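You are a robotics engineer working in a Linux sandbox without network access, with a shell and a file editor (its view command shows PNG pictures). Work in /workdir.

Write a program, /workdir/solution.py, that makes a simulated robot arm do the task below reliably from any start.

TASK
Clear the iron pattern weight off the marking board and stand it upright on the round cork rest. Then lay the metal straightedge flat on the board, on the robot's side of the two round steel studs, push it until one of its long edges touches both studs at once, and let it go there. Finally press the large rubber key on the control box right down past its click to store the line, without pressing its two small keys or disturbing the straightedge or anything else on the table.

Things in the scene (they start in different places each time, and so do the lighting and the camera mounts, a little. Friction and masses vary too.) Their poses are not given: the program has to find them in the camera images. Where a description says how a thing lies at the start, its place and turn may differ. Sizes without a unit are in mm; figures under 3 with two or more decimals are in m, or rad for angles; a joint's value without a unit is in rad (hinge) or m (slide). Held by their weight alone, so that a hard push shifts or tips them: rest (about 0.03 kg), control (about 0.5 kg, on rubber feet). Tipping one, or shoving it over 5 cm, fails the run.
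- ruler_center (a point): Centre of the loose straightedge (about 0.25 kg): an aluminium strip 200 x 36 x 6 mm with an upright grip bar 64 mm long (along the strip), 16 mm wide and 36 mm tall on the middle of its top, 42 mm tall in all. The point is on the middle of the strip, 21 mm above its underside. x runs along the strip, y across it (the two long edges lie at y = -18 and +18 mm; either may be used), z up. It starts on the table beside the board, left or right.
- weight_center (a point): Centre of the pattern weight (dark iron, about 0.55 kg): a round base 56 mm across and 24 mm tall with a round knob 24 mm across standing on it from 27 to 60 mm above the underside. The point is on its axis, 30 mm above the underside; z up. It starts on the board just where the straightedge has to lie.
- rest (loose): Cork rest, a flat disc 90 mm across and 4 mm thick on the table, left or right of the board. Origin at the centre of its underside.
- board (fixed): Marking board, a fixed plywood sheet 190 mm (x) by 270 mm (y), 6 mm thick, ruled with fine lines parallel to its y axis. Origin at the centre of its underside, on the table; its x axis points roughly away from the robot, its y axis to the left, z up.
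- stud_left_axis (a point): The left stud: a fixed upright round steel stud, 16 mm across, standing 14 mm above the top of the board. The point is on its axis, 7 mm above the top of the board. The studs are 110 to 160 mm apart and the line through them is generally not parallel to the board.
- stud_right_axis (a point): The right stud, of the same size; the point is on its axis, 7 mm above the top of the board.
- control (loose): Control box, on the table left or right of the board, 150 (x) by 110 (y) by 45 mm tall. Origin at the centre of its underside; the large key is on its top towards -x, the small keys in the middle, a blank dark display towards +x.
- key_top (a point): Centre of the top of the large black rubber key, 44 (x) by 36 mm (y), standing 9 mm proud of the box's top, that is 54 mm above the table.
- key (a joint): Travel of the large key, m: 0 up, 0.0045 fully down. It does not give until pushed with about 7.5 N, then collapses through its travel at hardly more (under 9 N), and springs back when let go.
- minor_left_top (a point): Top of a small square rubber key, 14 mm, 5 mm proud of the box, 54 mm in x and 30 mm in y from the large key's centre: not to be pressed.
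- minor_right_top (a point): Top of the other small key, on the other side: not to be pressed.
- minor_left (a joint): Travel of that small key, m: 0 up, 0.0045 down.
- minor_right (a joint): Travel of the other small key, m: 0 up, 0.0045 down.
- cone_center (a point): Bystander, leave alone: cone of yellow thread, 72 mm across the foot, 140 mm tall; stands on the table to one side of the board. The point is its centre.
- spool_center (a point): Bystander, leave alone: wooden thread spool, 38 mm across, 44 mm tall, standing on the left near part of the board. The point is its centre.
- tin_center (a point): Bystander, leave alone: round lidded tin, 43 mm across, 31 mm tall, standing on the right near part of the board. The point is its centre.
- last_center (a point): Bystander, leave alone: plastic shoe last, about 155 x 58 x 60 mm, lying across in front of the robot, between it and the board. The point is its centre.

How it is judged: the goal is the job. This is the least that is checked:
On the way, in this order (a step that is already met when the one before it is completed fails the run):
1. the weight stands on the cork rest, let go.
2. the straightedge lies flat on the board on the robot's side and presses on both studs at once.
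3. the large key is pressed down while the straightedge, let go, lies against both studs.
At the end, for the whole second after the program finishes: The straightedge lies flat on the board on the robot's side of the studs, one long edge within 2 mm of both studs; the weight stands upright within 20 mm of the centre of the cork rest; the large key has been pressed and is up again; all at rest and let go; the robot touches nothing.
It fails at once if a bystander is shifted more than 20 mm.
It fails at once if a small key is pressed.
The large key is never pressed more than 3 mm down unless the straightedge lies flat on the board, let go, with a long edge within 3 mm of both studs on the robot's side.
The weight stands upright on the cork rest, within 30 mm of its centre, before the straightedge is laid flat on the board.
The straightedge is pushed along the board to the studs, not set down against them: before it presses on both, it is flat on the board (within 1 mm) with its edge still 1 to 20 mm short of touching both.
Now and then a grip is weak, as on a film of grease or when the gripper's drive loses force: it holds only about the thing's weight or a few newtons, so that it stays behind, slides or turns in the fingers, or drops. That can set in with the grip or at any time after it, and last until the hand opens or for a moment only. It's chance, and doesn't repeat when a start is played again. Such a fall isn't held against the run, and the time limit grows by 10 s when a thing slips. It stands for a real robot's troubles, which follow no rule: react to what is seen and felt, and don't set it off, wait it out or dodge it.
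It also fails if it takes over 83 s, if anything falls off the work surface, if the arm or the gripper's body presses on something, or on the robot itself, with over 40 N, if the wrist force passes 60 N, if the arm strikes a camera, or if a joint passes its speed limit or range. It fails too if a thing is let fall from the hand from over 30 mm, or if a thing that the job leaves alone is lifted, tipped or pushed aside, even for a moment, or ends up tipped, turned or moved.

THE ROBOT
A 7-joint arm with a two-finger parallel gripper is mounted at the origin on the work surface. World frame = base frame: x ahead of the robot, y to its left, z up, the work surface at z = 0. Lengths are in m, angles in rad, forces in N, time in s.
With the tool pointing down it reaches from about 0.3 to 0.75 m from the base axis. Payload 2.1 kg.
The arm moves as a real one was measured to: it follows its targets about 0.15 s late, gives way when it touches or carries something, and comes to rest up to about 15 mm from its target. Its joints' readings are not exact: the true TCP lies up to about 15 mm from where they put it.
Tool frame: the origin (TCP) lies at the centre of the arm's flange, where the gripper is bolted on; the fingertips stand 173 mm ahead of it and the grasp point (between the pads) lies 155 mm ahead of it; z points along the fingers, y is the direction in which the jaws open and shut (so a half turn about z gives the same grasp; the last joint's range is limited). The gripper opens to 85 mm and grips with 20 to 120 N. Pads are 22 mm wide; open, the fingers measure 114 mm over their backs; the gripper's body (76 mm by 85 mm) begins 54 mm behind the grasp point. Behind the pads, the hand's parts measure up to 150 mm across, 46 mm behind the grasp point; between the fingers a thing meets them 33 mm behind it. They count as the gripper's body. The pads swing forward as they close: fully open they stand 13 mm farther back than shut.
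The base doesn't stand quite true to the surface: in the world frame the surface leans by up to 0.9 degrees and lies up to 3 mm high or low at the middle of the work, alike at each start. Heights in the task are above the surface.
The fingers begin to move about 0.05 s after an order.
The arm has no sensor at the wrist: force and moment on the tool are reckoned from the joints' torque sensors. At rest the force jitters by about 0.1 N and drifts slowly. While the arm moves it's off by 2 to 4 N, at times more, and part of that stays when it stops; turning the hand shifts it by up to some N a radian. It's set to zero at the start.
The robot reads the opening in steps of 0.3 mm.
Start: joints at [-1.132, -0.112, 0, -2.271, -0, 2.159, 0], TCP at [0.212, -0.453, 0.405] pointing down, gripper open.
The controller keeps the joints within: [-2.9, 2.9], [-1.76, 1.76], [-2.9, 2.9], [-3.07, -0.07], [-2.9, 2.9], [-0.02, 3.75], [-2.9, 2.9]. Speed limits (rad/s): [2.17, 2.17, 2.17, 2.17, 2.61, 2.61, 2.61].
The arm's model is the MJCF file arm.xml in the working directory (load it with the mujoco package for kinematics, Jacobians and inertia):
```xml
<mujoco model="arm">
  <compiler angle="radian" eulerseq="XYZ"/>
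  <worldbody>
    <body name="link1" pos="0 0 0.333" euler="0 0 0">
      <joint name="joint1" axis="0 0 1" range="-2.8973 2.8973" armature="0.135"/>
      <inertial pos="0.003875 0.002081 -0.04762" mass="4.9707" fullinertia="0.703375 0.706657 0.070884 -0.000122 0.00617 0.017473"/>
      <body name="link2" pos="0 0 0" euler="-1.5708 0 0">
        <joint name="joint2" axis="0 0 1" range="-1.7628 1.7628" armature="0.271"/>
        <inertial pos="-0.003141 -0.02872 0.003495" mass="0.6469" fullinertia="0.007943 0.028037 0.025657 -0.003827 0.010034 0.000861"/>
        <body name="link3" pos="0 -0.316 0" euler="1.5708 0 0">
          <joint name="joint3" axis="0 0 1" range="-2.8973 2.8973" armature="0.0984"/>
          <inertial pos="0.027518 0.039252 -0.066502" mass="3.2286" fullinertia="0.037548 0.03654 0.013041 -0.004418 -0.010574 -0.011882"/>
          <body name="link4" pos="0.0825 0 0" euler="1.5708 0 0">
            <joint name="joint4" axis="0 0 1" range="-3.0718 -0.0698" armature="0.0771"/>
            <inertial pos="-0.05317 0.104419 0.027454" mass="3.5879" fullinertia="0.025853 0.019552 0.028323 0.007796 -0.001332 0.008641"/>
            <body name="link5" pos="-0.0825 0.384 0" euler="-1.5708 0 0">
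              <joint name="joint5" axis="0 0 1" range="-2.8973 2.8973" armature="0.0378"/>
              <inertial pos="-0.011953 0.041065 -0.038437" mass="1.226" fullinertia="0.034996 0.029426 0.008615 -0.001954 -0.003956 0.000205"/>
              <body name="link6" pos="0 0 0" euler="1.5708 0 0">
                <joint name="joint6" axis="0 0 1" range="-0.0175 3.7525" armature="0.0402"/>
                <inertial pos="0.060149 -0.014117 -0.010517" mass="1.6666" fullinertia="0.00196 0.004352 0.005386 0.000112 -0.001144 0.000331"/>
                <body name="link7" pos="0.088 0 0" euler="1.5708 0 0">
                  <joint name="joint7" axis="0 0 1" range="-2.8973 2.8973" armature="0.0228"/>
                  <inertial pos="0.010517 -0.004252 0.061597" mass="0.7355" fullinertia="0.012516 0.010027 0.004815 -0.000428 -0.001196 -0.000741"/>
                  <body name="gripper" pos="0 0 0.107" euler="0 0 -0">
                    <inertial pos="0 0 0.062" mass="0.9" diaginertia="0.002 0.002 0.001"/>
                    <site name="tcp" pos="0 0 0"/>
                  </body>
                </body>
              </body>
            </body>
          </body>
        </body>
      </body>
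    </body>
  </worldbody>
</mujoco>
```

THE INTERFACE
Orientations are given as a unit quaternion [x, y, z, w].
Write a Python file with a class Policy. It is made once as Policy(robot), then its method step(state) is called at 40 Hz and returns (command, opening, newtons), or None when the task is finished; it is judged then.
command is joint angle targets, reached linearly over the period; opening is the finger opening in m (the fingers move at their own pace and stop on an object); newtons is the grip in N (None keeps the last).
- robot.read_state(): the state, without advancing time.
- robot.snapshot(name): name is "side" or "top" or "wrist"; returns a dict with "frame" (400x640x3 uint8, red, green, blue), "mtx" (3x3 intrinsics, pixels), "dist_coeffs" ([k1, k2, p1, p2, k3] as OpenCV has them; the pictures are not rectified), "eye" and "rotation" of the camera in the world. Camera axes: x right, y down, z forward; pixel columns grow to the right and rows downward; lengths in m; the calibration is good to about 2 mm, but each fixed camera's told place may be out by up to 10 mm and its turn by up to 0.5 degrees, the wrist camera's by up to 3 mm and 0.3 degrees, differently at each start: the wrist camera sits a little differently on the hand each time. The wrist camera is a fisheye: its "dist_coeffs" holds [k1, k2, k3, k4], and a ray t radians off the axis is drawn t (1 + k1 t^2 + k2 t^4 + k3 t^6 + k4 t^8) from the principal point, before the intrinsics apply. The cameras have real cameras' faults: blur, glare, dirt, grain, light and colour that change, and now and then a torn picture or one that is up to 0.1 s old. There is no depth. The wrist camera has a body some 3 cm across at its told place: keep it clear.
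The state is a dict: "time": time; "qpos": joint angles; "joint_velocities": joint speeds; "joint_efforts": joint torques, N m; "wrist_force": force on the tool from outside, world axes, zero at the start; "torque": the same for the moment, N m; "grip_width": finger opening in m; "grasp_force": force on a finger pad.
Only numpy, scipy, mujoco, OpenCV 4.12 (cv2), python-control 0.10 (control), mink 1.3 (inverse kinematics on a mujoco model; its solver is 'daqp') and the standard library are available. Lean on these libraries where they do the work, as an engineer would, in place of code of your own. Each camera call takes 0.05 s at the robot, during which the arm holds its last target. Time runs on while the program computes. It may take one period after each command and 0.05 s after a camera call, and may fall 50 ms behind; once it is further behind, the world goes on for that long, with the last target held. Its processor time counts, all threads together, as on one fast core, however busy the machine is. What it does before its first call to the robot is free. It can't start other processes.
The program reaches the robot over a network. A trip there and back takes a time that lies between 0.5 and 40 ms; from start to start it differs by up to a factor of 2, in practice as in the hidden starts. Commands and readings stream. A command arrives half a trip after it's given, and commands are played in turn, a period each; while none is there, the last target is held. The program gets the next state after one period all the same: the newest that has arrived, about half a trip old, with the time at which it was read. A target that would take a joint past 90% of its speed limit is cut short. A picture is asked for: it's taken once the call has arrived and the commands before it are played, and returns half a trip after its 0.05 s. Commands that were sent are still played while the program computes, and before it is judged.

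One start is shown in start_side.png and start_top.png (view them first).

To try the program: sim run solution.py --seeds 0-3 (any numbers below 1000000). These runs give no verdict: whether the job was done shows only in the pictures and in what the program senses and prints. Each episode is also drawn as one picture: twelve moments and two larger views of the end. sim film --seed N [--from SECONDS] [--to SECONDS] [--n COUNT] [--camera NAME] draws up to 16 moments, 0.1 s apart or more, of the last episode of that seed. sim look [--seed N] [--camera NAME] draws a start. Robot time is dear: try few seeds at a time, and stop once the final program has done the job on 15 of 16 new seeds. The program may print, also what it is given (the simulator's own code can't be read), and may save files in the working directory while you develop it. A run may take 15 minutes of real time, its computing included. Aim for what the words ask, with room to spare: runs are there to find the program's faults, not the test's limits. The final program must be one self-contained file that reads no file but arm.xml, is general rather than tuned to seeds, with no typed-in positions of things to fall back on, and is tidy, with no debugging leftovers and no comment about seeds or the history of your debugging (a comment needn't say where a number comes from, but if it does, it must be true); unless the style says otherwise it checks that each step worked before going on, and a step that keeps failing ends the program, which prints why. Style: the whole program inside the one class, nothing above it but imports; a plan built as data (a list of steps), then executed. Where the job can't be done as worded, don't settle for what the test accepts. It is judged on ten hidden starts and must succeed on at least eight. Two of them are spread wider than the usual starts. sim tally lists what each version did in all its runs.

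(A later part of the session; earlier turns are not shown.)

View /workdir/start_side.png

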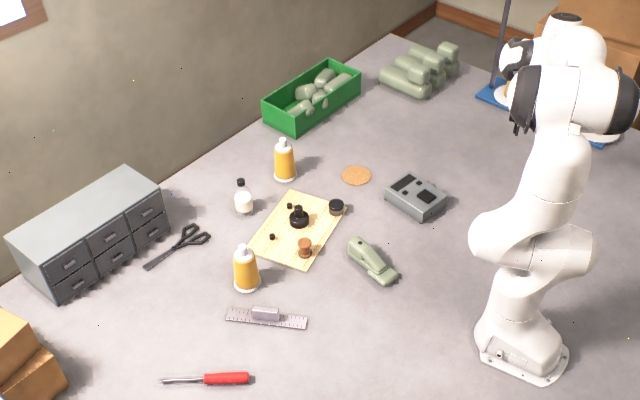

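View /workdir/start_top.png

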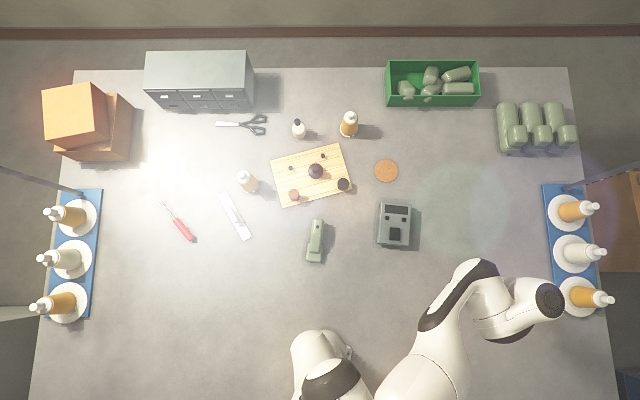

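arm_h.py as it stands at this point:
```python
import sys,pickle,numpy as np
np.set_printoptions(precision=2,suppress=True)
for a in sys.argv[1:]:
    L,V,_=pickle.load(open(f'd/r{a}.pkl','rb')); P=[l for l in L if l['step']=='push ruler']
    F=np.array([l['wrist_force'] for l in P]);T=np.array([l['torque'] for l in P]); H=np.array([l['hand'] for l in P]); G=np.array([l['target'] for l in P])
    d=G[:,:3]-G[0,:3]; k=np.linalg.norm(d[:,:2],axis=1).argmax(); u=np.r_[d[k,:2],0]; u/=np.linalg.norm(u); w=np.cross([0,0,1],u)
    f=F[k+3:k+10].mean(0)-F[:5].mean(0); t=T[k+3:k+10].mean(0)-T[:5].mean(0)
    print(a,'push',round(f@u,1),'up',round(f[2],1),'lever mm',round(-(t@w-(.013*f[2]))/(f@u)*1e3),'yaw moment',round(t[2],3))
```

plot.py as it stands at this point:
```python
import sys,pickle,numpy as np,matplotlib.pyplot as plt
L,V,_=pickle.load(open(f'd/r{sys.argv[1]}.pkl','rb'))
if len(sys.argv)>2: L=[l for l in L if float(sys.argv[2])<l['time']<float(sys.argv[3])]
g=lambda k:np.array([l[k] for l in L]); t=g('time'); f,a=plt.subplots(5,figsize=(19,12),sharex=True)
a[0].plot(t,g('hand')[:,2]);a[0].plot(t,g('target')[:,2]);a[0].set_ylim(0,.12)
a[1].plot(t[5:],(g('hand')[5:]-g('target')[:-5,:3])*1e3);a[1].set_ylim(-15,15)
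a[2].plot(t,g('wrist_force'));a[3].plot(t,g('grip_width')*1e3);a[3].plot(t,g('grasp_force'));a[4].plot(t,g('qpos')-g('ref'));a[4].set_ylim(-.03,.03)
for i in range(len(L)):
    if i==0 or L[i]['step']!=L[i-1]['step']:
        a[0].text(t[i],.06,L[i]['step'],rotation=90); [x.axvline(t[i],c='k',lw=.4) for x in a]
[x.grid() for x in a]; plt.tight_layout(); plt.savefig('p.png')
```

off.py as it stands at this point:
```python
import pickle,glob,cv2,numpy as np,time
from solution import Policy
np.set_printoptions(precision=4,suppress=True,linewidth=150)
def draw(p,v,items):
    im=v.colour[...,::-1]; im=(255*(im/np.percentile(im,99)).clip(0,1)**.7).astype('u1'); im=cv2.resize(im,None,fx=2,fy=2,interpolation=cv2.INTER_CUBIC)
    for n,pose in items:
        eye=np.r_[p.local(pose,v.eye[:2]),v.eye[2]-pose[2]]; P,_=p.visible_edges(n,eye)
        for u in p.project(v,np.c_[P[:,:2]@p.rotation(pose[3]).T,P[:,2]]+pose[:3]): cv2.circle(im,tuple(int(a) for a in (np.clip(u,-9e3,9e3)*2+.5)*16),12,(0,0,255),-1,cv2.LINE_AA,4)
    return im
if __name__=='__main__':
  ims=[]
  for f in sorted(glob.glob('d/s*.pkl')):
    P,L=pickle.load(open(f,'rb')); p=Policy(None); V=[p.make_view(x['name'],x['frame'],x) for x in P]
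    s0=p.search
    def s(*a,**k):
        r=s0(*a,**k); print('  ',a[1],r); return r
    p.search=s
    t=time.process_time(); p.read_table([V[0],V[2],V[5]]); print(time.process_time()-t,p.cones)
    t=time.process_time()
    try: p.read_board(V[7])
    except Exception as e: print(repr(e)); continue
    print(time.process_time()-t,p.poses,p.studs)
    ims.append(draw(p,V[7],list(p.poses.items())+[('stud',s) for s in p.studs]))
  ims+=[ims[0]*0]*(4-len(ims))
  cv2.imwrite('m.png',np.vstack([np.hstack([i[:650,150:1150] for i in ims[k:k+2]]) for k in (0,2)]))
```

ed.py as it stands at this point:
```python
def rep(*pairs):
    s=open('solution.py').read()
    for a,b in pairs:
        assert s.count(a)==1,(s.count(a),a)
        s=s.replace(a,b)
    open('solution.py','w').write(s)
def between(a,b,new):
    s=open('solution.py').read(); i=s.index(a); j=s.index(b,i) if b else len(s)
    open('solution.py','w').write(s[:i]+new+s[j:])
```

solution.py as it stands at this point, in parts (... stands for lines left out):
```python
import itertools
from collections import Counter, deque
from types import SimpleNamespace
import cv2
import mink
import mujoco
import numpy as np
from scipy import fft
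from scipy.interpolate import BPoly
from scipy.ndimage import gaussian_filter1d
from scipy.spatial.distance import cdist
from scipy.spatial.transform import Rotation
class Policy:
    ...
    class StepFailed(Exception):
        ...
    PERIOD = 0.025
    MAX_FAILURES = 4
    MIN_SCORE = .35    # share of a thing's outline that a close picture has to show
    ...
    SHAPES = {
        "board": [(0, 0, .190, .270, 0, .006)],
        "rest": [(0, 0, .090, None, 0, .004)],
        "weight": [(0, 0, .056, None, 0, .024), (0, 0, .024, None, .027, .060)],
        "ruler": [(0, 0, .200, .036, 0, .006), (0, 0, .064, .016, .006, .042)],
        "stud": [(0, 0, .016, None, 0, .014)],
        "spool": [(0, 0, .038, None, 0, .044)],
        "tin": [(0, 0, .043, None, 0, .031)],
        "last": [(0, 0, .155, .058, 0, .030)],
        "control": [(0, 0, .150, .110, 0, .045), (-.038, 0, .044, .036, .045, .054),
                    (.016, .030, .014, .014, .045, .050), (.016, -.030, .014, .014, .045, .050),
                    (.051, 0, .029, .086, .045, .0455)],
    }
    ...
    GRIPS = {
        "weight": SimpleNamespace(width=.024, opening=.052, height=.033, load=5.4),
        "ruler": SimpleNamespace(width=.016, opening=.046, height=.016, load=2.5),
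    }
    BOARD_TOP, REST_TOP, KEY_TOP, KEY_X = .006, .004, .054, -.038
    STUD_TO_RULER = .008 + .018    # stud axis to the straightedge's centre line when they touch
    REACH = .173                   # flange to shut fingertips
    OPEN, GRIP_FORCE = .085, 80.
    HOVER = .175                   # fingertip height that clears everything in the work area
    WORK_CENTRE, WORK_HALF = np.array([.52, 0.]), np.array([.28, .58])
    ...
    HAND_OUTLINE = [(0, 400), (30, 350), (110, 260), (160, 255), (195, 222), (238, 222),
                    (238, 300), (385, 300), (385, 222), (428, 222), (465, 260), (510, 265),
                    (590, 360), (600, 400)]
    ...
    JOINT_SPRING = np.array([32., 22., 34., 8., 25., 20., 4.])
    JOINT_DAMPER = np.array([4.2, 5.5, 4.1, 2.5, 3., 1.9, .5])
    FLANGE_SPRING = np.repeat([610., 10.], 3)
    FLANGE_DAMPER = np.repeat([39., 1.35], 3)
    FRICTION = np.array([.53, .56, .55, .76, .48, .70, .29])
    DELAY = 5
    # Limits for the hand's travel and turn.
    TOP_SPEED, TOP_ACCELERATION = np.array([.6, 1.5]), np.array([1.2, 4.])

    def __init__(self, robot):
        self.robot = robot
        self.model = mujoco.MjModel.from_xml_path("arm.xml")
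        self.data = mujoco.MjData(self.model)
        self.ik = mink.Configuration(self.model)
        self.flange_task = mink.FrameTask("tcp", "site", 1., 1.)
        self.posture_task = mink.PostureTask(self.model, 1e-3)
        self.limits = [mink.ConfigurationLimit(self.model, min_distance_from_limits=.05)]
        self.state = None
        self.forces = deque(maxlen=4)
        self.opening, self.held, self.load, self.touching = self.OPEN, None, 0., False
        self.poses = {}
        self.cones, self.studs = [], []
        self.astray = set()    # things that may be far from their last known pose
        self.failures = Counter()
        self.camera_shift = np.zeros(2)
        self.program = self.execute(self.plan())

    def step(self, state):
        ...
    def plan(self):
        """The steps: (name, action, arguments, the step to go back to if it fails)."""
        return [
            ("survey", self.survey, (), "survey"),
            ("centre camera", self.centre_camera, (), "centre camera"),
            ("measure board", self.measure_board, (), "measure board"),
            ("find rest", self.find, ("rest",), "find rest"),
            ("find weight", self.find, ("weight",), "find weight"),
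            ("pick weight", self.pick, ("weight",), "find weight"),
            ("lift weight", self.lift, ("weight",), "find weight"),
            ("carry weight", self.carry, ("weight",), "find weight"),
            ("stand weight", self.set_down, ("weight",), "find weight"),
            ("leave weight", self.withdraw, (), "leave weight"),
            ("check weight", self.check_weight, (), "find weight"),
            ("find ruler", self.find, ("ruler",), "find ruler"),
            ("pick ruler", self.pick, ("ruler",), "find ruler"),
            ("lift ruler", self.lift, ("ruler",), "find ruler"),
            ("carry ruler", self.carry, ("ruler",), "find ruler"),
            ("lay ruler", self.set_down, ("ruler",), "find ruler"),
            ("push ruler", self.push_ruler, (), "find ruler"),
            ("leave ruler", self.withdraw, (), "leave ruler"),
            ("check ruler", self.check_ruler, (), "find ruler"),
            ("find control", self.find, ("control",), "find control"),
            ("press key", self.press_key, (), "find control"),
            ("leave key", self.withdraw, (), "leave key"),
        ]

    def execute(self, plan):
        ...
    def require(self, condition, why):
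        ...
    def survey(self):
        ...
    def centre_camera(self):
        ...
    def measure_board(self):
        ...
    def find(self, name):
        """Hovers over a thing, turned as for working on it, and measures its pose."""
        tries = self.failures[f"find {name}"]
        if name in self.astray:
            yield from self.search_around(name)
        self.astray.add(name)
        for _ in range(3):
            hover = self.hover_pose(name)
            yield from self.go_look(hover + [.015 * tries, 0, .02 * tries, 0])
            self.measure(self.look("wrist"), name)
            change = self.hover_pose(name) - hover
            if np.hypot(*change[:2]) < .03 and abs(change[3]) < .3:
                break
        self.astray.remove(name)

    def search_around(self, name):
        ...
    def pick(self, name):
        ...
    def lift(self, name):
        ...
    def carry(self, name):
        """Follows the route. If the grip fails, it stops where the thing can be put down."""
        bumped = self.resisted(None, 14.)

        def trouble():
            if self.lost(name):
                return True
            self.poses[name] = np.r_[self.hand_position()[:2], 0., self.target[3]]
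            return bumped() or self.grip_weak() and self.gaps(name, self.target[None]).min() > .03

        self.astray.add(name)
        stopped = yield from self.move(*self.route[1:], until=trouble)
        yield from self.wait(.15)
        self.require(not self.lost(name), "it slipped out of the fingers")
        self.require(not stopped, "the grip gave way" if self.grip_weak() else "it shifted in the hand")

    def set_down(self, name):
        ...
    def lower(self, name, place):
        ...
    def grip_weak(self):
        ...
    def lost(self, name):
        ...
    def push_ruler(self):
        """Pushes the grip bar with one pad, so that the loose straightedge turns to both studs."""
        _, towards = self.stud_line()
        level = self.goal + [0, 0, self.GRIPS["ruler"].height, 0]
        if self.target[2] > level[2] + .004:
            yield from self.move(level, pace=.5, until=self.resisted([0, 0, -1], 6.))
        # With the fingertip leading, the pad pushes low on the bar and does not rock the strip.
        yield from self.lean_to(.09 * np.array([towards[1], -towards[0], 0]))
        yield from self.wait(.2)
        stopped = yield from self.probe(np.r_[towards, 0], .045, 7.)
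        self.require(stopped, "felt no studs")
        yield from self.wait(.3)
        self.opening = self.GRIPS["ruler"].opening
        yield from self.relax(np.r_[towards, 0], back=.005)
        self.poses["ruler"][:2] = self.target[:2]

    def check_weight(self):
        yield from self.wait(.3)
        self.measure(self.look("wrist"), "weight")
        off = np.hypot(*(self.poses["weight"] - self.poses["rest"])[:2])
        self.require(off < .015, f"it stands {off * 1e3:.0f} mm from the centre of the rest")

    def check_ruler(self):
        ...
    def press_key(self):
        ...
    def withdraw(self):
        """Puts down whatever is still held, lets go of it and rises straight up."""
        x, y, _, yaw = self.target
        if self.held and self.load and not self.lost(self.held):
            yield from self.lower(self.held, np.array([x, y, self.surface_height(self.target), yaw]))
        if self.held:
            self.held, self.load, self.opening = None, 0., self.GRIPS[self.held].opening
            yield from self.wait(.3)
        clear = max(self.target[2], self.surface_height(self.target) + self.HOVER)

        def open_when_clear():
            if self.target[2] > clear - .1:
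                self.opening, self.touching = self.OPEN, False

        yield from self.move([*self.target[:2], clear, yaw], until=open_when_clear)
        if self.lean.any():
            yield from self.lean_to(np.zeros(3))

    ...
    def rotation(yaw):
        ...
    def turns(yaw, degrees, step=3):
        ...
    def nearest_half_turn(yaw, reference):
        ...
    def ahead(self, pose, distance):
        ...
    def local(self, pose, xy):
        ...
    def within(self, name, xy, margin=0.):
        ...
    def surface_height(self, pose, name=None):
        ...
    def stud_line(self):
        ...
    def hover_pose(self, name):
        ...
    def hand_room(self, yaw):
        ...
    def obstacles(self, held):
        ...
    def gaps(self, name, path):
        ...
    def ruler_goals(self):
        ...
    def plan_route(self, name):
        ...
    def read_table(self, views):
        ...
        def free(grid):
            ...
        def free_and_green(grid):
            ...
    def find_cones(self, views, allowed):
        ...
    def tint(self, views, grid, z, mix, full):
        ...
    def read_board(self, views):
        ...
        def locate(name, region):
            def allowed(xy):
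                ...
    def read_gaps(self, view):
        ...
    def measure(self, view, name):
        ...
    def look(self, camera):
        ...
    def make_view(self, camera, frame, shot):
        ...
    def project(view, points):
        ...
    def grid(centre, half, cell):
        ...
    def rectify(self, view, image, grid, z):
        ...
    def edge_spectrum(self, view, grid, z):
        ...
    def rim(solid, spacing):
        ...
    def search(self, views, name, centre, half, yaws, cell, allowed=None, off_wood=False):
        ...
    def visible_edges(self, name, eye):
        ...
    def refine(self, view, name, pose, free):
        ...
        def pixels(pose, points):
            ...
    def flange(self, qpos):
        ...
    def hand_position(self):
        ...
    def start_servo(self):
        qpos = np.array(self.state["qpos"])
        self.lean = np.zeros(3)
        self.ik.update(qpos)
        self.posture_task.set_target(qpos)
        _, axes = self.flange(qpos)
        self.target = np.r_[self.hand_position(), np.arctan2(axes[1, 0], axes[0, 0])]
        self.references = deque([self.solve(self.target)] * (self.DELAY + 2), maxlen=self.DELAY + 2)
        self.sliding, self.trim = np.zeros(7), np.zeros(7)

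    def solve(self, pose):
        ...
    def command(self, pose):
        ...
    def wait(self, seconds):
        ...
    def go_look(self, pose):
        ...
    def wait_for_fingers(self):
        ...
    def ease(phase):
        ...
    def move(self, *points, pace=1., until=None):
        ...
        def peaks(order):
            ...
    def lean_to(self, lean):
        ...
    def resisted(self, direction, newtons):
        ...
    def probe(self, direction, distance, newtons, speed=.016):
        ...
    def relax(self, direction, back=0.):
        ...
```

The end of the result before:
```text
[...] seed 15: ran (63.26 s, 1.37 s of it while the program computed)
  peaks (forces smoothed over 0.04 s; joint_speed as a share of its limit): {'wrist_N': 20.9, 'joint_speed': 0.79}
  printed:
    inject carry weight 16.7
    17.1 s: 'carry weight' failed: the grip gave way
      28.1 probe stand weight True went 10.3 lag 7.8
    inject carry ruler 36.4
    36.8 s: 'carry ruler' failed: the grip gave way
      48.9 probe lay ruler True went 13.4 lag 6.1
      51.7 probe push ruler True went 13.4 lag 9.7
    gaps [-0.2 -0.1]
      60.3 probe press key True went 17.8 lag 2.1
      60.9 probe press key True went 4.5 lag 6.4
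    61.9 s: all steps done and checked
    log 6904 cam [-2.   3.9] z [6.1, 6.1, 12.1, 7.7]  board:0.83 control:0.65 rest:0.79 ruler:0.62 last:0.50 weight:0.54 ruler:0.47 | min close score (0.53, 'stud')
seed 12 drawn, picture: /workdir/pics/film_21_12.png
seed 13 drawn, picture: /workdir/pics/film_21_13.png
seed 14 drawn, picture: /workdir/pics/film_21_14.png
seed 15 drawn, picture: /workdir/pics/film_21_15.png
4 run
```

```bash
cd /workdir; python arm_h.py 6902 6903 6904 6905; python plot.py 6902 14 62; python - <<'E'
import pickle,cv2,numpy as np
from off import draw,Policy
p=Policy(None);rows=[]
for a in (6902,6903,6905,6904):
    L,V,_=pickle.load(open(f'd/r{a}.pkl','rb')); X=[x for x in V if x['name']=='wrist' and x['fits']]
    S=[[x for x in X if x['step']=='find weight'][-1],[x for x in X if x['step']=='find ruler'][-1],X[-2]]
    rows.append(np.hstack([draw(p,p.make_view('wrist',x['frame'],x['shot']),[f[:2] for f in x['fits']])[:520,200:1080:] for x in S]))
cv2.imwrite('m.png',cv2.resize(np.vstack(rows),None,fx=.72,fy=.72,interpolation=cv2.INTER_AREA))
E
```

View /workdir/m.png

View /workdir/p.png

```text
6902 push -8.2 up 2.1 lever mm 199 yaw moment 0.166
6903 push -8.0 up 2.7 lever mm 203 yaw moment -0.445
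6904 push -8.1 up 3.1 lever mm 233 yaw moment 0.179
6905 push -7.4 up 0.4 lever mm 247 yaw moment 0.112
```

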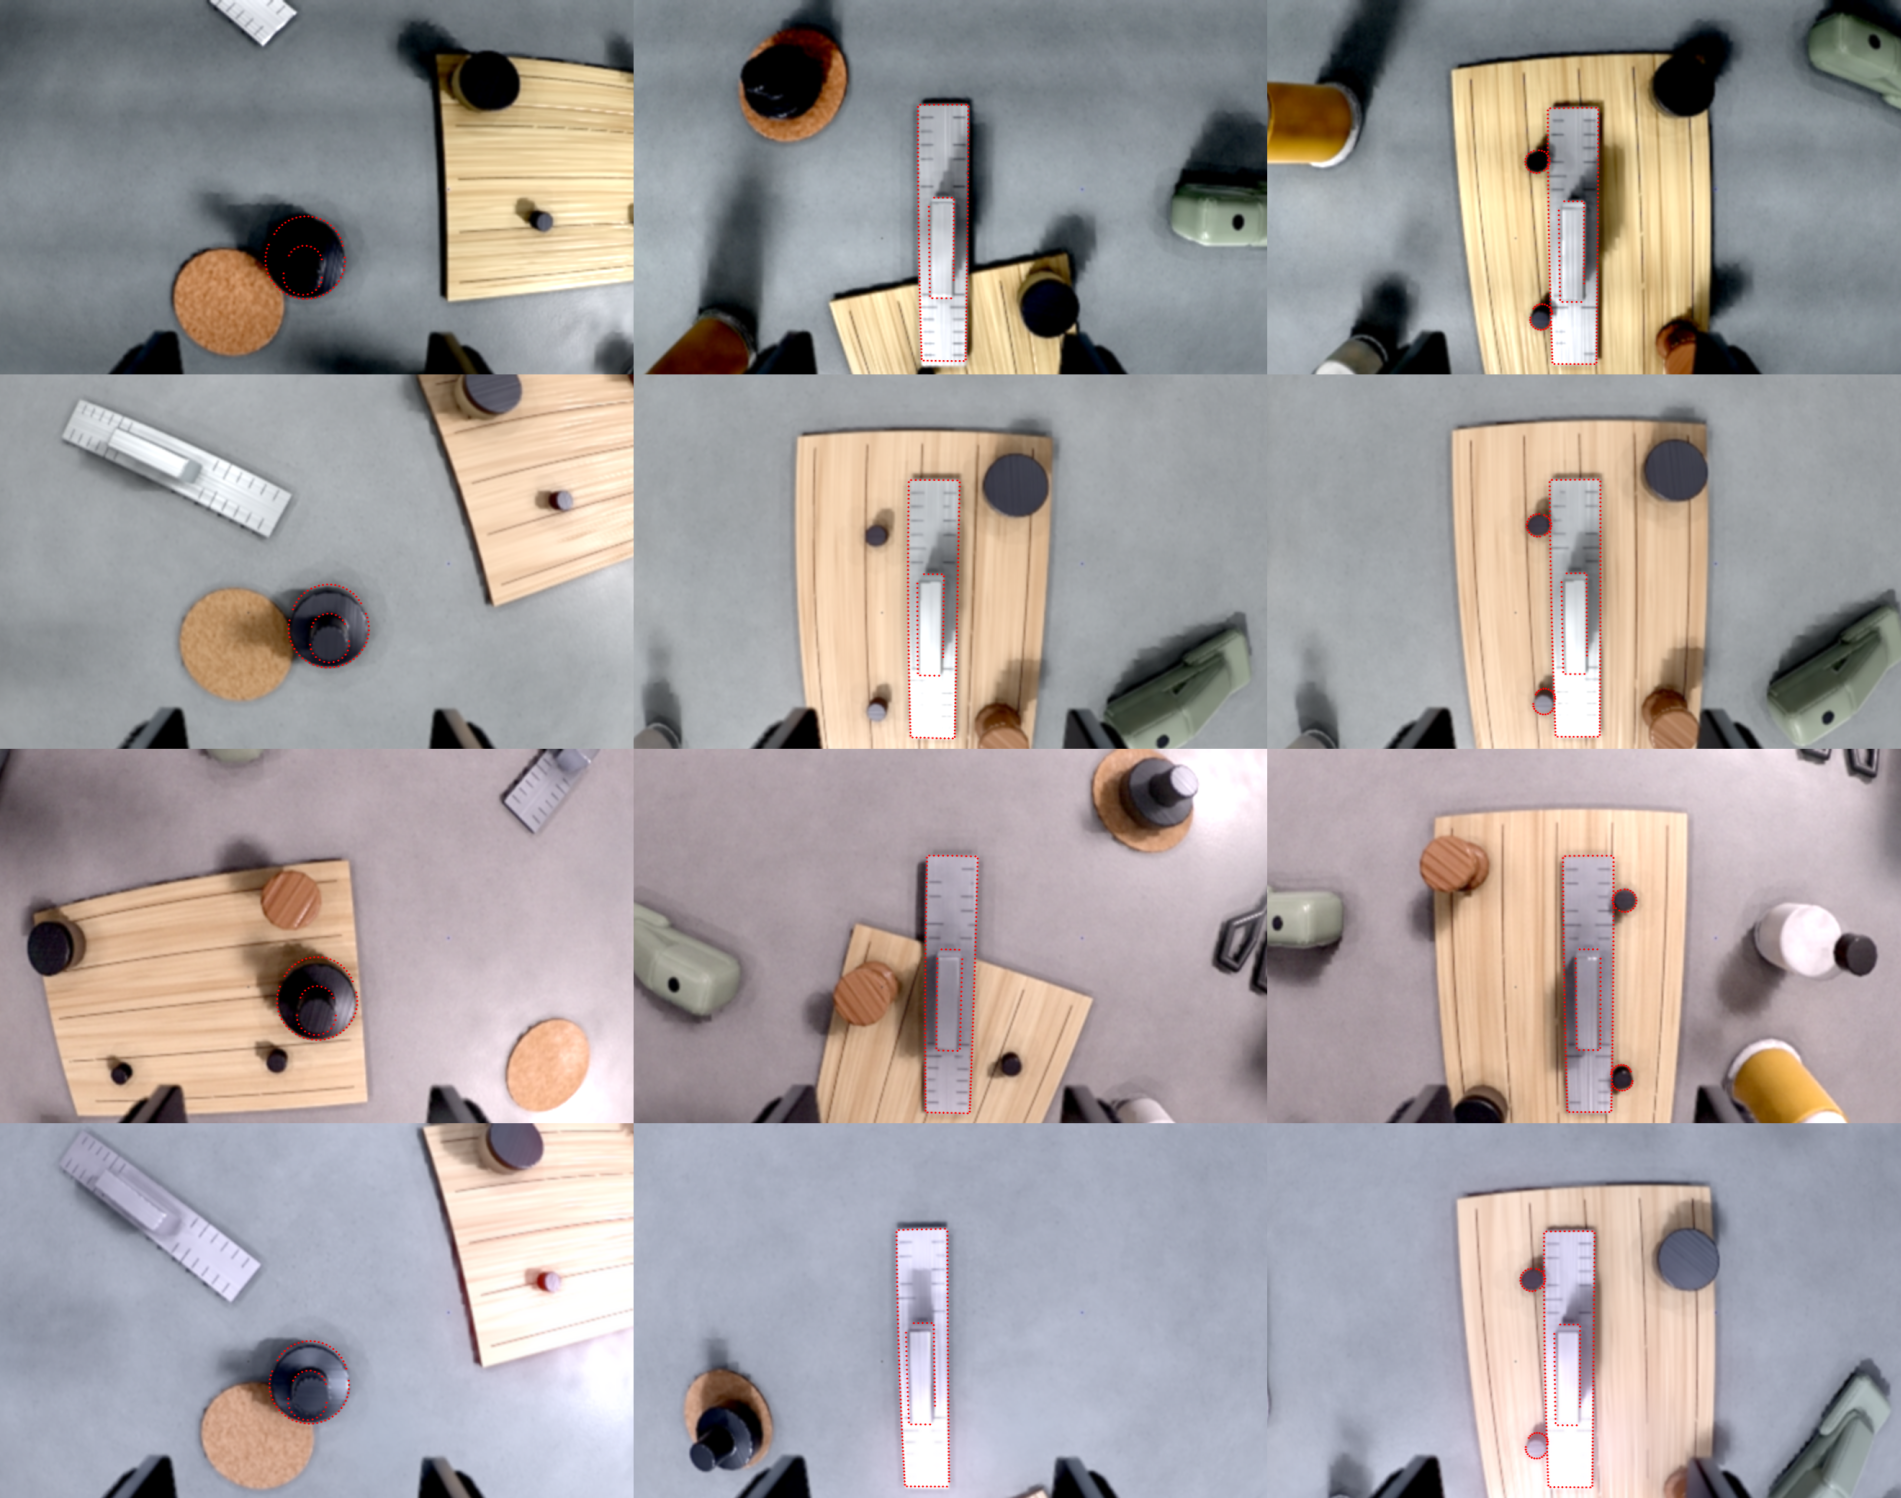

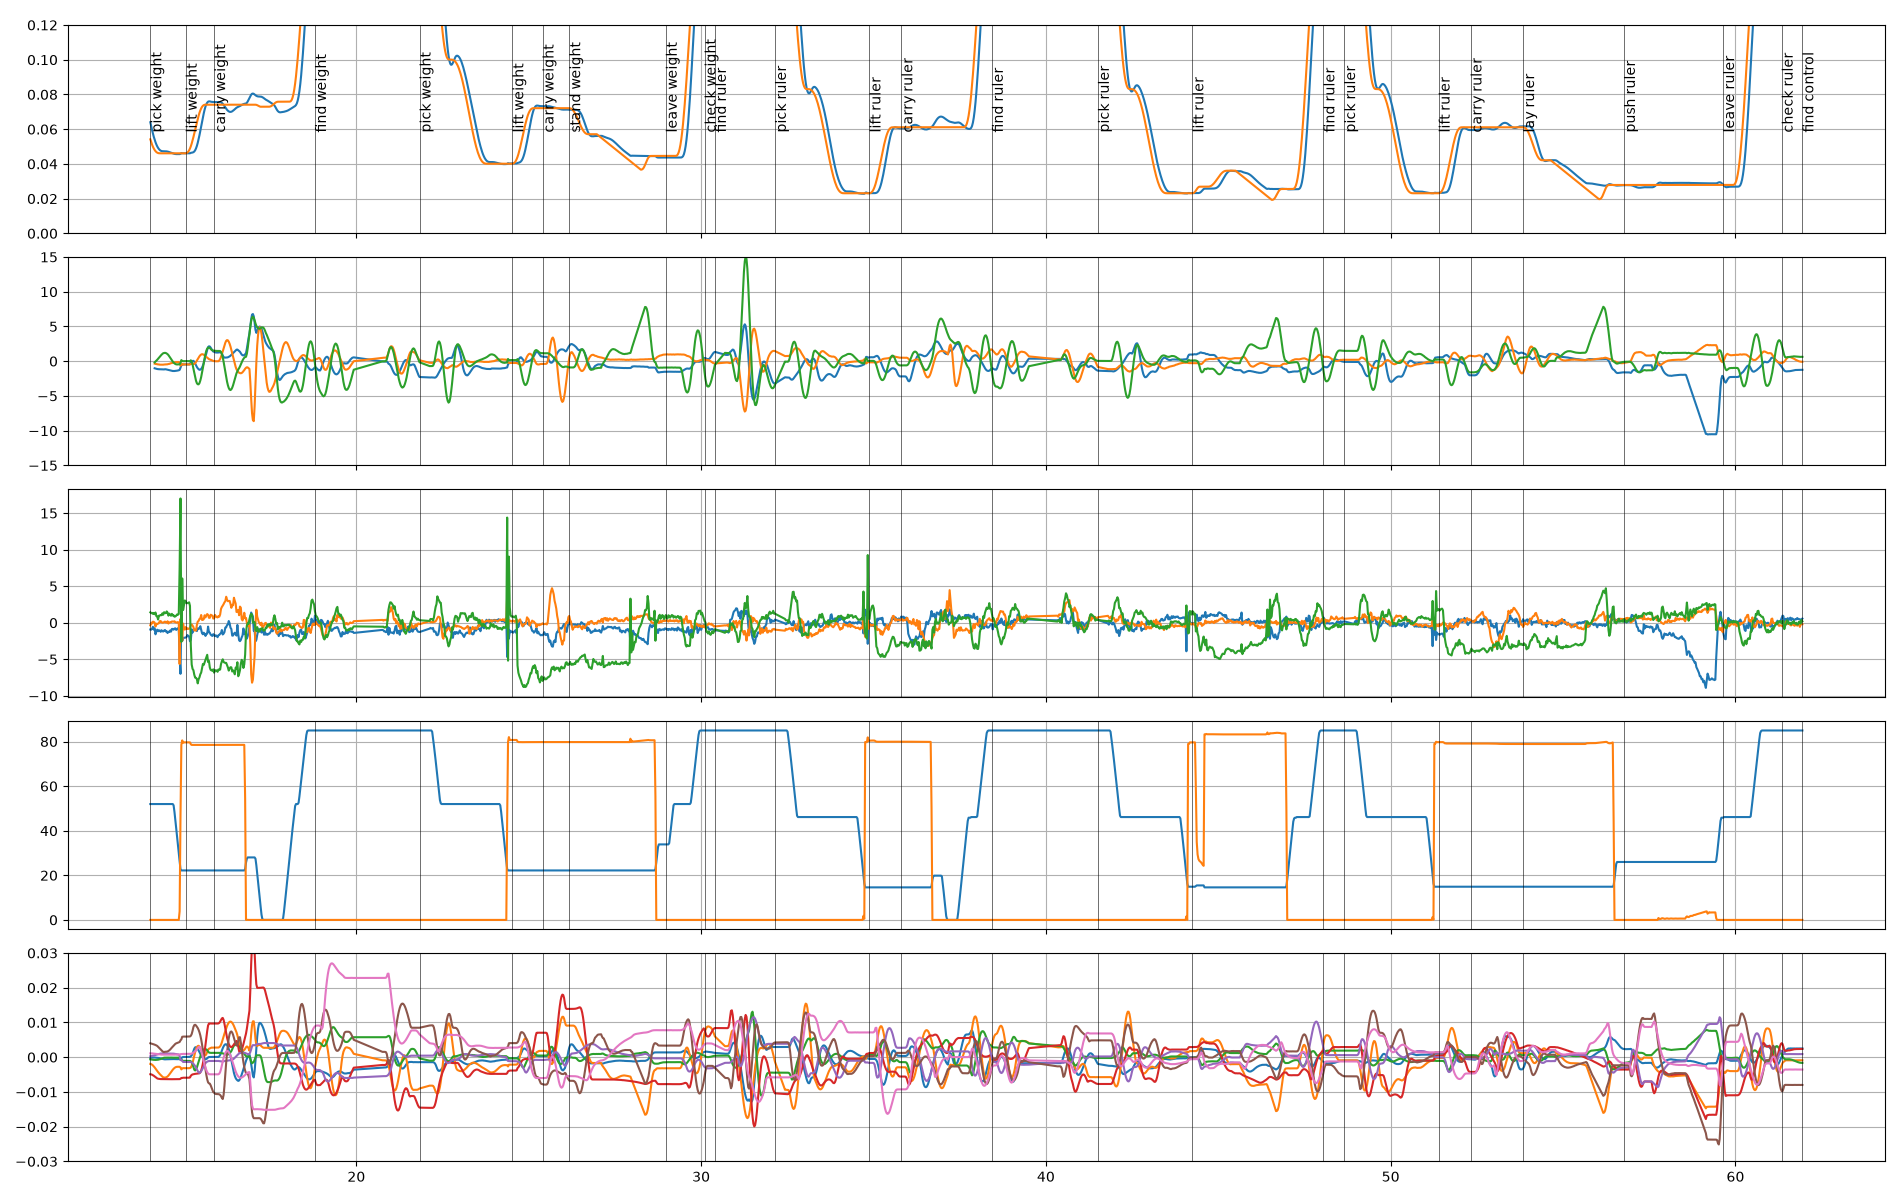

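```bash
cd /workdir; python - <<'E'
import pickle,numpy as np
np.set_printoptions(precision=2,suppress=True)
lim=np.array([2.17]*4+[2.61]*3)
for a in (6902,6903,6905,6904,22981):
    L,V,_=pickle.load(open(f'd/r{a}.pkl','rb')); best={}
    for l in L:
        v=abs(l['joint_velocities'])/lim
        if v.max()>best.get(l['step'],(.58,))[0]: best[l['step']]=(round(float(v.max()),2),int(v.argmax()+1),round(l['time'],1),l['target'])
    print(a,best)
E
```

```text
6902 {'find ruler': (0.86, 4, 31.4, array([ 0.47, -0.21,  0.18,  0.3 ]))}
6903 {'centre camera': (0.59, 7, 7.3, array([0.56, 0.  , 0.21, 0.42])), 'find ruler': (0.63, 7, 31.2, array([ 0.46, -0.33,  0.18,  0.21])), 'press key': (0.59, 5, 57.7, array([ 0.34,  0.3 ,  0.09, -0.3 ])), 'leave key': (0.78, 5, 60.7, array([ 0.34,  0.29,  0.15, -0.29]))}
6905 {'centre camera': (0.64, 7, 5.1, array([ 0.61, -0.03,  0.3 , -0.88])), 'find ruler': (0.83, 4, 31.5, array([ 0.47,  0.28,  0.18, -0.34])), 'pick ruler': (0.71, 3, 33.2, array([ 0.37,  0.28,  0.08, -0.55])), 'find control': (0.65, 7, 55.2, array([ 0.5 , -0.19,  0.2 , -0.76]))}
6904 {'centre camera': (0.59, 7, 7.4, array([ 0.56, -0.02,  0.21,  0.31])), 'find ruler': (0.65, 7, 31.3, array([ 0.42, -0.34,  0.18,  0.08])), 'leave key': (0.78, 5, 61.5, array([0.33, 0.29, 0.13, 0.26]))}
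22981 {'centre camera': (0.64, 7, 5.0, array([ 0.59, -0.01,  0.3 , -0.88])), 'find ruler': (0.73, 7, 23.2, array([ 0.51, -0.03,  0.18,  0.31]))}
```

```bash
cd /workdir; cat > e6.py <<'E'
from ed import *
rep(('mink.PostureTask(self.model, 1e-3)','mink.PostureTask(self.model, [0, 0, .01, 0, 0, 0, 0])    # elbow upright'),
('self.posture_task.set_target(qpos)','self.posture_task.set_target(np.zeros(7))'),
('np.array([.6, 1.5]), np.array([1.2, 4.])','np.array([.45, 1.5]), np.array([1.1, 4.])'),
('self.carry, ("weight",), "find weight")','self.carry, ("weight",), "find rest")'),
('self.set_down, ("weight",), "find weight")','self.set_down, ("weight",), "find rest")'),
('self.check_weight, (), "find weight")','self.check_weight, (), "find rest")'),
('''        self.measure(self.look("wrist"), "weight")
''','''        view = self.look("wrist")
        self.measure(view, "rest")
        self.measure(view, "weight")
'''),
('''"the grip gave way" if self.grip_weak() else "it shifted in the hand")''','''"the grip gave way, or it met something")'''),
('''        clear = max(self.target[2]''','''        clear = max(self.target[2]'''),
('''        self.poses["ruler"][:2] = self.target[:2]
''','''        self.poses["ruler"][:2] = self.stud_line()[0] - towards * self.STUD_TO_RULER
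'''),
('''        tries = self.failures[f"find {name}"]
''','''        tries = self.failures[f"find {name}"]
'''),
)
E
python e6.py; cat solution.py | sed -n 1,330p; awk 'length>105' solution.py; python - <<'E'
# replay the rest measurement on stored pictures with the weight standing on it
import pickle,glob,numpy as np
from solution import Policy
for f in sorted(glob.glob('/workdir/d/r*.pkl')):
    L,V,_=pickle.load(open(f,'rb')); x=[v for v in V if v['step']=='check weight'][0]; p=Policy(None); p.poses=x['poses']; r=p.poses['rest'].copy(); v=p.make_view('wrist',x['frame'],x['shot'])
    s=p.search([v],'rest',r[:3],(.045,.045),[0.],.002)[1]; p.measure(v,'rest'); p.measure(v,'weight')
    print(f[-10:],round(float(s),2),((p.poses['rest']-r)[:2]*1e3).round(1),((p.poses['weight']-p.poses['rest'])[:2]*1e3).round(1))
E
```

```text
import itertools
from collections import Counter, deque
from types import SimpleNamespace

import cv2
import mink
import mujoco
import numpy as np
from scipy import fft
from scipy.interpolate import BPoly
from scipy.ndimage import gaussian_filter1d
from scipy.spatial.distance import cdist
from scipy.spatial.transform import Rotation


class Policy:
    """Moves the weight to the rest, pushes the straightedge to the studs, presses the key.

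    A pose is (x, y, z, yaw) in the frame that the joint readings give. A thing's pose is that
    of the centre of its underside; the hand's is that of its shut fingertips, pointing down.
    Each thing is measured with the wrist camera from just above it, so that most of the error
    in the joint readings cancels. Actions are generators that yield one command per period.
    """

    class StepFailed(Exception):
        """A step's check did not pass."""

    PERIOD = 0.025
    MAX_FAILURES = 4
    MIN_SCORE = .35    # share of a thing's outline that a close picture has to show

    # Shapes are lists of upright solids: (x, y, length, width, bottom, top).
    # A solid without a width is round, and its length is its diameter.
    SHAPES = {
        "board": [(0, 0, .190, .270, 0, .006)],
        "rest": [(0, 0, .090, None, 0, .004)],
        "weight": [(0, 0, .056, None, 0, .024), (0, 0, .024, None, .027, .060)],
        "ruler": [(0, 0, .200, .036, 0, .006), (0, 0, .064, .016, .006, .042)],
        "stud": [(0, 0, .016, None, 0, .014)],
        "spool": [(0, 0, .038, None, 0, .044)],
        "tin": [(0, 0, .043, None, 0, .031)],
        "last": [(0, 0, .155, .058, 0, .030)],
        "control": [(0, 0, .150, .110, 0, .045), (-.038, 0, .044, .036, .045, .054),
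                    (.016, .030, .014, .014, .045, .050), (.016, -.030, .014, .014, .045, .050),
                    (.051, 0, .029, .086, .045, .0455)],
    }
    # How each loose thing is held: width between the pads, opening on the way down, height of
    # the fingertips over its underside, and its weight in newtons.
    GRIPS = {
        "weight": SimpleNamespace(width=.024, opening=.052, height=.033, load=5.4),
        "ruler": SimpleNamespace(width=.016, opening=.046, height=.016, load=2.5),
    }
    BOARD_TOP, REST_TOP, KEY_TOP, KEY_X = .006, .004, .054, -.038
    STUD_TO_RULER = .008 + .018    # stud axis to the straightedge's centre line when they touch
    REACH = .173                   # flange to shut fingertips
    OPEN, GRIP_FORCE = .085, 80.
    HOVER = .175                   # fingertip height that clears everything in the work area
    WORK_CENTRE, WORK_HALF = np.array([.52, 0.]), np.array([.28, .58])
    # Part of the wrist picture that the open hand hides, in pixels.
    HAND_OUTLINE = [(0, 400), (30, 350), (110, 260), (160, 255), (195, 222), (238, 222),
                    (238, 300), (385, 300), (385, 222), (428, 222), (465, 260), (510, 265),
                    (590, 360), (600, 400)]

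    # The arm's servo, fitted to a recorded move: a spring and a damper at each joint and at the
    # flange, dry friction at each joint, and a delay in periods.
    JOINT_SPRING = np.array([32., 22., 34., 8., 25., 20., 4.])
    JOINT_DAMPER = np.array([4.2, 5.5, 4.1, 2.5, 3., 1.9, .5])
    FLANGE_SPRING = np.repeat([610., 10.], 3)
    FLANGE_DAMPER = np.repeat([39., 1.35], 3)
    FRICTION = np.array([.53, .56, .55, .76, .48, .70, .29])
    DELAY = 5
    # Limits for the hand's travel and turn.
    TOP_SPEED, TOP_ACCELERATION = np.array([.45, 1.5]), np.array([1.1, 4.])

    def __init__(self, robot):
        self.robot = robot
        self.model = mujoco.MjModel.from_xml_path("arm.xml")
        self.data = mujoco.MjData(self.model)
        self.ik = mink.Configuration(self.model)
        self.flange_task = mink.FrameTask("tcp", "site", 1., 1.)
        self.posture_task = mink.PostureTask(self.model, [0, 0, .01, 0, 0, 0, 0])    # elbow upright
        self.limits = [mink.ConfigurationLimit(self.model, min_distance_from_limits=.05)]
        self.state = None
        self.forces = deque(maxlen=4)
        self.opening, self.held, self.load, self.touching = self.OPEN, None, 0., False
        self.poses = {}
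        self.cones, self.studs = [], []
        self.astray = set()    # things that may be far from their last known pose
        self.failures = Counter()
        self.camera_shift = np.zeros(2)
        self.program = self.execute(self.plan())

    def step(self, state):
        self.state = state
        self.forces.append(state["wrist_force"])
        return next(self.program, None)

    # ------------------------------------------------------------------ the plan

    def plan(self):
        """The steps: (name, action, arguments, the step to go back to if it fails)."""
        return [
            ("survey", self.survey, (), "survey"),
            ("centre camera", self.centre_camera, (), "centre camera"),
            ("measure board", self.measure_board, (), "measure board"),
            ("find rest", self.find, ("rest",), "find rest"),
            ("find weight", self.find, ("weight",), "find weight"),
            ("pick weight", self.pick, ("weight",), "find weight"),
            ("lift weight", self.lift, ("weight",), "find weight"),
            ("carry weight", self.carry, ("weight",), "find rest"),
            ("stand weight", self.set_down, ("weight",), "find rest"),
            ("leave weight", self.withdraw, (), "leave weight"),
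            ("check weight", self.check_weight, (), "find rest"),
            ("find ruler", self.find, ("ruler",), "find ruler"),
            ("pick ruler", self.pick, ("ruler",), "find ruler"),
            ("lift ruler", self.lift, ("ruler",), "find ruler"),
            ("carry ruler", self.carry, ("ruler",), "find ruler"),
            ("lay ruler", self.set_down, ("ruler",), "find ruler"),
            ("push ruler", self.push_ruler, (), "find ruler"),
            ("leave ruler", self.withdraw, (), "leave ruler"),
            ("check ruler", self.check_ruler, (), "find ruler"),
            ("find control", self.find, ("control",), "find control"),
            ("press key", self.press_key, (), "find control"),
            ("leave key", self.withdraw, (), "leave key"),
        ]

    def execute(self, plan):
        self.start_servo()
        names = [name for name, *_ in plan]
        index = 0
        while index < len(plan):
            name, action, arguments, fallback = plan[index]
            try:
                yield from action(*arguments)
                index += 1
            except self.StepFailed as why:
                self.failures[name] += 1
                print(f"{self.state['time']:.1f} s: '{name}' failed: {why}")
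                yield from self.withdraw()
                if self.failures[name] >= self.MAX_FAILURES:
                    print(f"Giving up: '{name}' keeps failing: {why}")
                    return
                index = names.index(fallback)
        print(f"{self.state['time']:.1f} s: all steps done and checked")

    def require(self, condition, why):
        if not condition:
            raise self.StepFailed(why)

    # ------------------------------------------------------------------ the steps

    def survey(self):
        """Finds the large things roughly, where the three cameras agree."""
        views = [self.look("top"), self.look("side")]
        yield from self.go_look([.54, .06 * self.failures["survey"], .45, 0.])
        self.read_table(views + [self.look("wrist")])

    def centre_camera(self):
        """Finds the wrist camera's sideways error by seeing the board with the hand at two turns."""
        x, y, z, yaw = self.poses["board"]
        height = z + .21 + .02 * self.failures["centre camera"]
        self.board_views, seen = [], []
        for turn in (yaw + np.copysign(np.pi / 2, self.target[3] - yaw), yaw):
            yield from self.go_look([*self.ahead(np.array([x, y, z, turn]), .03), height, turn])
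            self.board_views.append(self.look("wrist"))
            self.measure(self.board_views[-1], "board")
            seen.append(self.poses["board"][:2])
        first, second = self.board_views
        error = np.linalg.solve(first.hand_axes - second.hand_axes, seen[0] - seen[1])
        self.require(np.linalg.norm(error) < .01, "the two pictures of the board disagree")
        self.camera_shift -= error
        for view in self.board_views:
            view.eye[:2] -= view.hand_axes @ error

    def measure_board(self):
        """Measures the board and what stands on it; a retry adds a view from another side."""
        board, tries = self.poses["board"], self.failures["measure board"]
        if tries:
            turn = board[3] + (-1) ** tries * .5
            yield from self.go_look([*self.ahead(board, .03 * tries), board[2] + .25, turn])
            self.board_views.append(self.look("wrist"))
        self.read_board(self.board_views)

    def find(self, name):
        """Hovers over a thing, turned as for working on it, and measures its pose."""
        tries = self.failures[f"find {name}"]
        if name in self.astray:
            yield from self.search_around(name)
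        self.astray.add(name)
        for _ in range(3):
            hover = self.hover_pose(name)
            yield from self.go_look(hover + [.015 * tries, 0, .02 * tries, 0])
            self.measure(self.look("wrist"), name)
            change = self.hover_pose(name) - hover
            if np.hypot(*change[:2]) < .03 and abs(change[3]) < .3:
                break
        self.astray.remove(name)

    def search_around(self, name):
        """Searches widely, from higher up, for a thing that is not where it was expected."""
        x, y, z, _ = self.poses[name]
        yield from self.go_look([x, y, z + .3, self.target[3]])
        views = [self.look(camera) for camera in ("wrist", "top", "side")]
        yaws = {"ruler": self.turns(0, 90), "control": self.turns(0, 180, 6)}.get(name, [0.])
        self.poses[name], _ = self.search(views, name, (x, y, z), (.14, .14), yaws, .003)

    def pick(self, name):
        grip = self.GRIPS[name]
        hover = self.hover_pose(name)
        grasp = np.r_[hover[:2], self.poses[name][2] + grip.height, hover[3]]
        self.opening = grip.opening
        yield from self.move(grasp + [0, 0, .06, 0])
        blocked = yield from self.move(grasp, pace=.5, until=self.resisted([0, 0, -1], 9.))
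        self.require(not blocked, "the fingers met something on the way down")
        yield from self.wait(.25)
        self.held, self.opening = name, 0.
        yield from self.wait_for_fingers()
        self.require(abs(self.state["grip_width"] - grip.width) < .005,
                     f"the fingers shut to {self.state['grip_width'] * 1e3:.0f} mm")

    def lift(self, name):
        """Lifts the held thing no higher than its route needs, and checks that it came along."""
        grip = self.GRIPS[name]
        self.route, height, self.goal = self.plan_route(name)
        self.route[:, 2] = height + grip.height
        self.load = grip.load
        stopped = yield from self.move(self.route[0], pace=.6, until=self.grip_weak)
        yield from self.wait(.2)
        self.require(not (stopped or self.grip_weak()), "the grip gave way")

    def carry(self, name):
        """Follows the route. If the grip fails, it stops where the thing can be put down."""
        bumped = self.resisted(None, 14.)

        def trouble():
            if self.lost(name):
                return True
            self.poses[name] = np.r_[self.hand_position()[:2], 0., self.target[3]]
            return bumped() or self.grip_weak() and self.gaps(name, self.target[None]).min() > .03

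        self.astray.add(name)
        stopped = yield from self.move(*self.route[1:], until=trouble)
        yield from self.wait(.15)
        self.require(not self.lost(name), "it slipped out of the fingers")
        self.require(not stopped, "the grip gave way, or it met something")

    def set_down(self, name):
        """Lowers the held thing until it is felt to stand, and loosens the grip."""
        self.poses[name] = self.goal.copy()
        self.require((yield from self.lower(name, self.goal)), "felt nothing underneath")
        self.require(not self.lost(name), "it slipped out of the fingers")
        self.astray.remove(name)
        self.opening = self.GRIPS[name].width + .010
        yield from self.wait(.4)

    def lower(self, name, place):
        """Takes the held thing down to a place. Returns False if it hangs free in the end."""
        bumped = self.resisted([0, 0, -1], 9.)
        ended = yield from self.move(place + [0, 0, self.GRIPS[name].height + .013, 0], pace=.5,
                                     until=lambda: bumped() or self.lost(name))
        yield from self.wait(.2)
        ended = ended or bumped() or self.lost(name) or (yield from self.probe([0, 0, -1], .035, 5.))
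        if ended:
            self.load = 0.
            yield from self.relax([0, 0, 1])
        return ended

    def grip_weak(self):
        return self.state["grasp_force"] < self.GRIP_FORCE / 2

    def lost(self, name):
        return self.state["grip_width"] < self.GRIPS[name].width - .005

    def push_ruler(self):
        """Pushes the grip bar with one pad, so that the loose straightedge turns to both studs."""
        _, towards = self.stud_line()
        level = self.goal + [0, 0, self.GRIPS["ruler"].height, 0]
        if self.target[2] > level[2] + .004:
            yield from self.move(level, pace=.5, until=self.resisted([0, 0, -1], 6.))
        # With the fingertip leading, the pad pushes low on the bar and does not rock the strip.
        yield from self.lean_to(.09 * np.array([towards[1], -towards[0], 0]))
        yield from self.wait(.2)
        stopped = yield from self.probe(np.r_[towards, 0], .045, 7.)
        self.require(stopped, "felt no studs")
        yield from self.wait(.3)
        self.opening = self.GRIPS["ruler"].opening
        yield from self.relax(np.r_[towards, 0], back=.005)
        self.poses["ruler"][:2] = self.stud_line()[0] - towards * self.STUD_TO_RULER

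    def check_weight(self):
        yield from self.wait(.3)
        view = self.look("wrist")
        self.measure(view, "rest")
        self.measure(view, "weight")
        off = np.hypot(*(self.poses["weight"] - self.poses["rest"])[:2])
        self.require(off < .015, f"it stands {off * 1e3:.0f} mm from the centre of the rest")

    def check_ruler(self):
        """Checks the gaps to the studs, looking again from elsewhere if they seem wrong."""
        for shift in (0., .03):
            yield from self.go_look([*self.ahead(self.target, shift), *self.target[2:]])
            try:
                gaps = self.read_gaps(self.look("wrist"))
                why = f"gaps to the studs of {(gaps * 1e3).round(1)} mm"
            except self.StepFailed as failure:
                gaps, why = np.inf, str(failure)
            if np.all((-.002 < gaps) & (gaps < .0013)):
                return
        raise self.StepFailed(why)

    def press_key(self):
        """Presses with the shut fingers and checks that the key went through its travel."""
        control = self.poses["control"]
        above = self.hover_pose("control")
        above[2] = control[2] + self.KEY_TOP + .018
        self.opening = 0.
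        yield from self.move(above, pace=.8, until=self.resisted([0, 0, -1], 9.))
        yield from self.wait(.3)
        self.require((yield from self.probe([0, 0, -1], .04, 3.5)), "felt no key")
        first_touch = self.hand_position()[2]
        self.require((yield from self.probe([0, 0, -1], .035, 6.5)), "the key did not bottom out")
        yield from self.wait(.25)
        travel = first_touch - self.hand_position()[2]
        self.require(travel > .003, f"the key went down only {travel * 1e3:.1f} mm")

    def withdraw(self):
        """Puts down whatever is still held, lets go of it and rises straight up."""
        x, y, _, yaw = self.target
        if self.held and self.load and not self.lost(self.held):
            yield from self.lower(self.held, np.array([x, y, self.surface_height(self.target), yaw]))
        self.sliding += (np.sign(speed) - self.sliding) * np.minimum(1, np.abs(speed) * self.PERIOD / .001)
r11418.pkl 0.9 [ 0.1 -0.3] [1.  1.7]
r11420.pkl 0.93 [ 0.3 -1.5] [1.7 3.4]
r11422.pkl 0.94 [-1.3 -1.3] [2.6 0.1]
r11423.pkl 0.89 [-0.2 -0.4] [-0.6 -0. ]
r22977.pkl 0.9 [ 0.8 -1.2] [-0.6  1.4]
r22979.pkl 0.92 [ 0.8 -0.2] [0.4 1.4]
r22981.pkl 0.91 [ 0.2 -0.6] [0.6 1.7]
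r22982.pkl 0.93 [ 0.5 -0.2] [0.2 0.4]
r31097.pkl 0.93 [ 1.  -0.7] [1.  2.3]
r31100.pkl 0.92 [-1.3 -1.4] [2.5 2. ]
/r6902.pkl 0.91 [-0.  0.] [0.4 0.5]
/r6903.pkl 0.95 [-1.3 -5. ] [2.  4.4]
/r6904.pkl 0.93 [  2.2 -10.7] [-2.7 12. ]
/r6905.pkl 0.92 [ 0.4 -0.7] [-0.1  1. ]
/r7063.pkl 0.92 [-1.3  0.5] [ 1.7 -2.2]
/r7064.pkl 0.91 [-0.5 -0.2] [ 3.1 -1.8]
```

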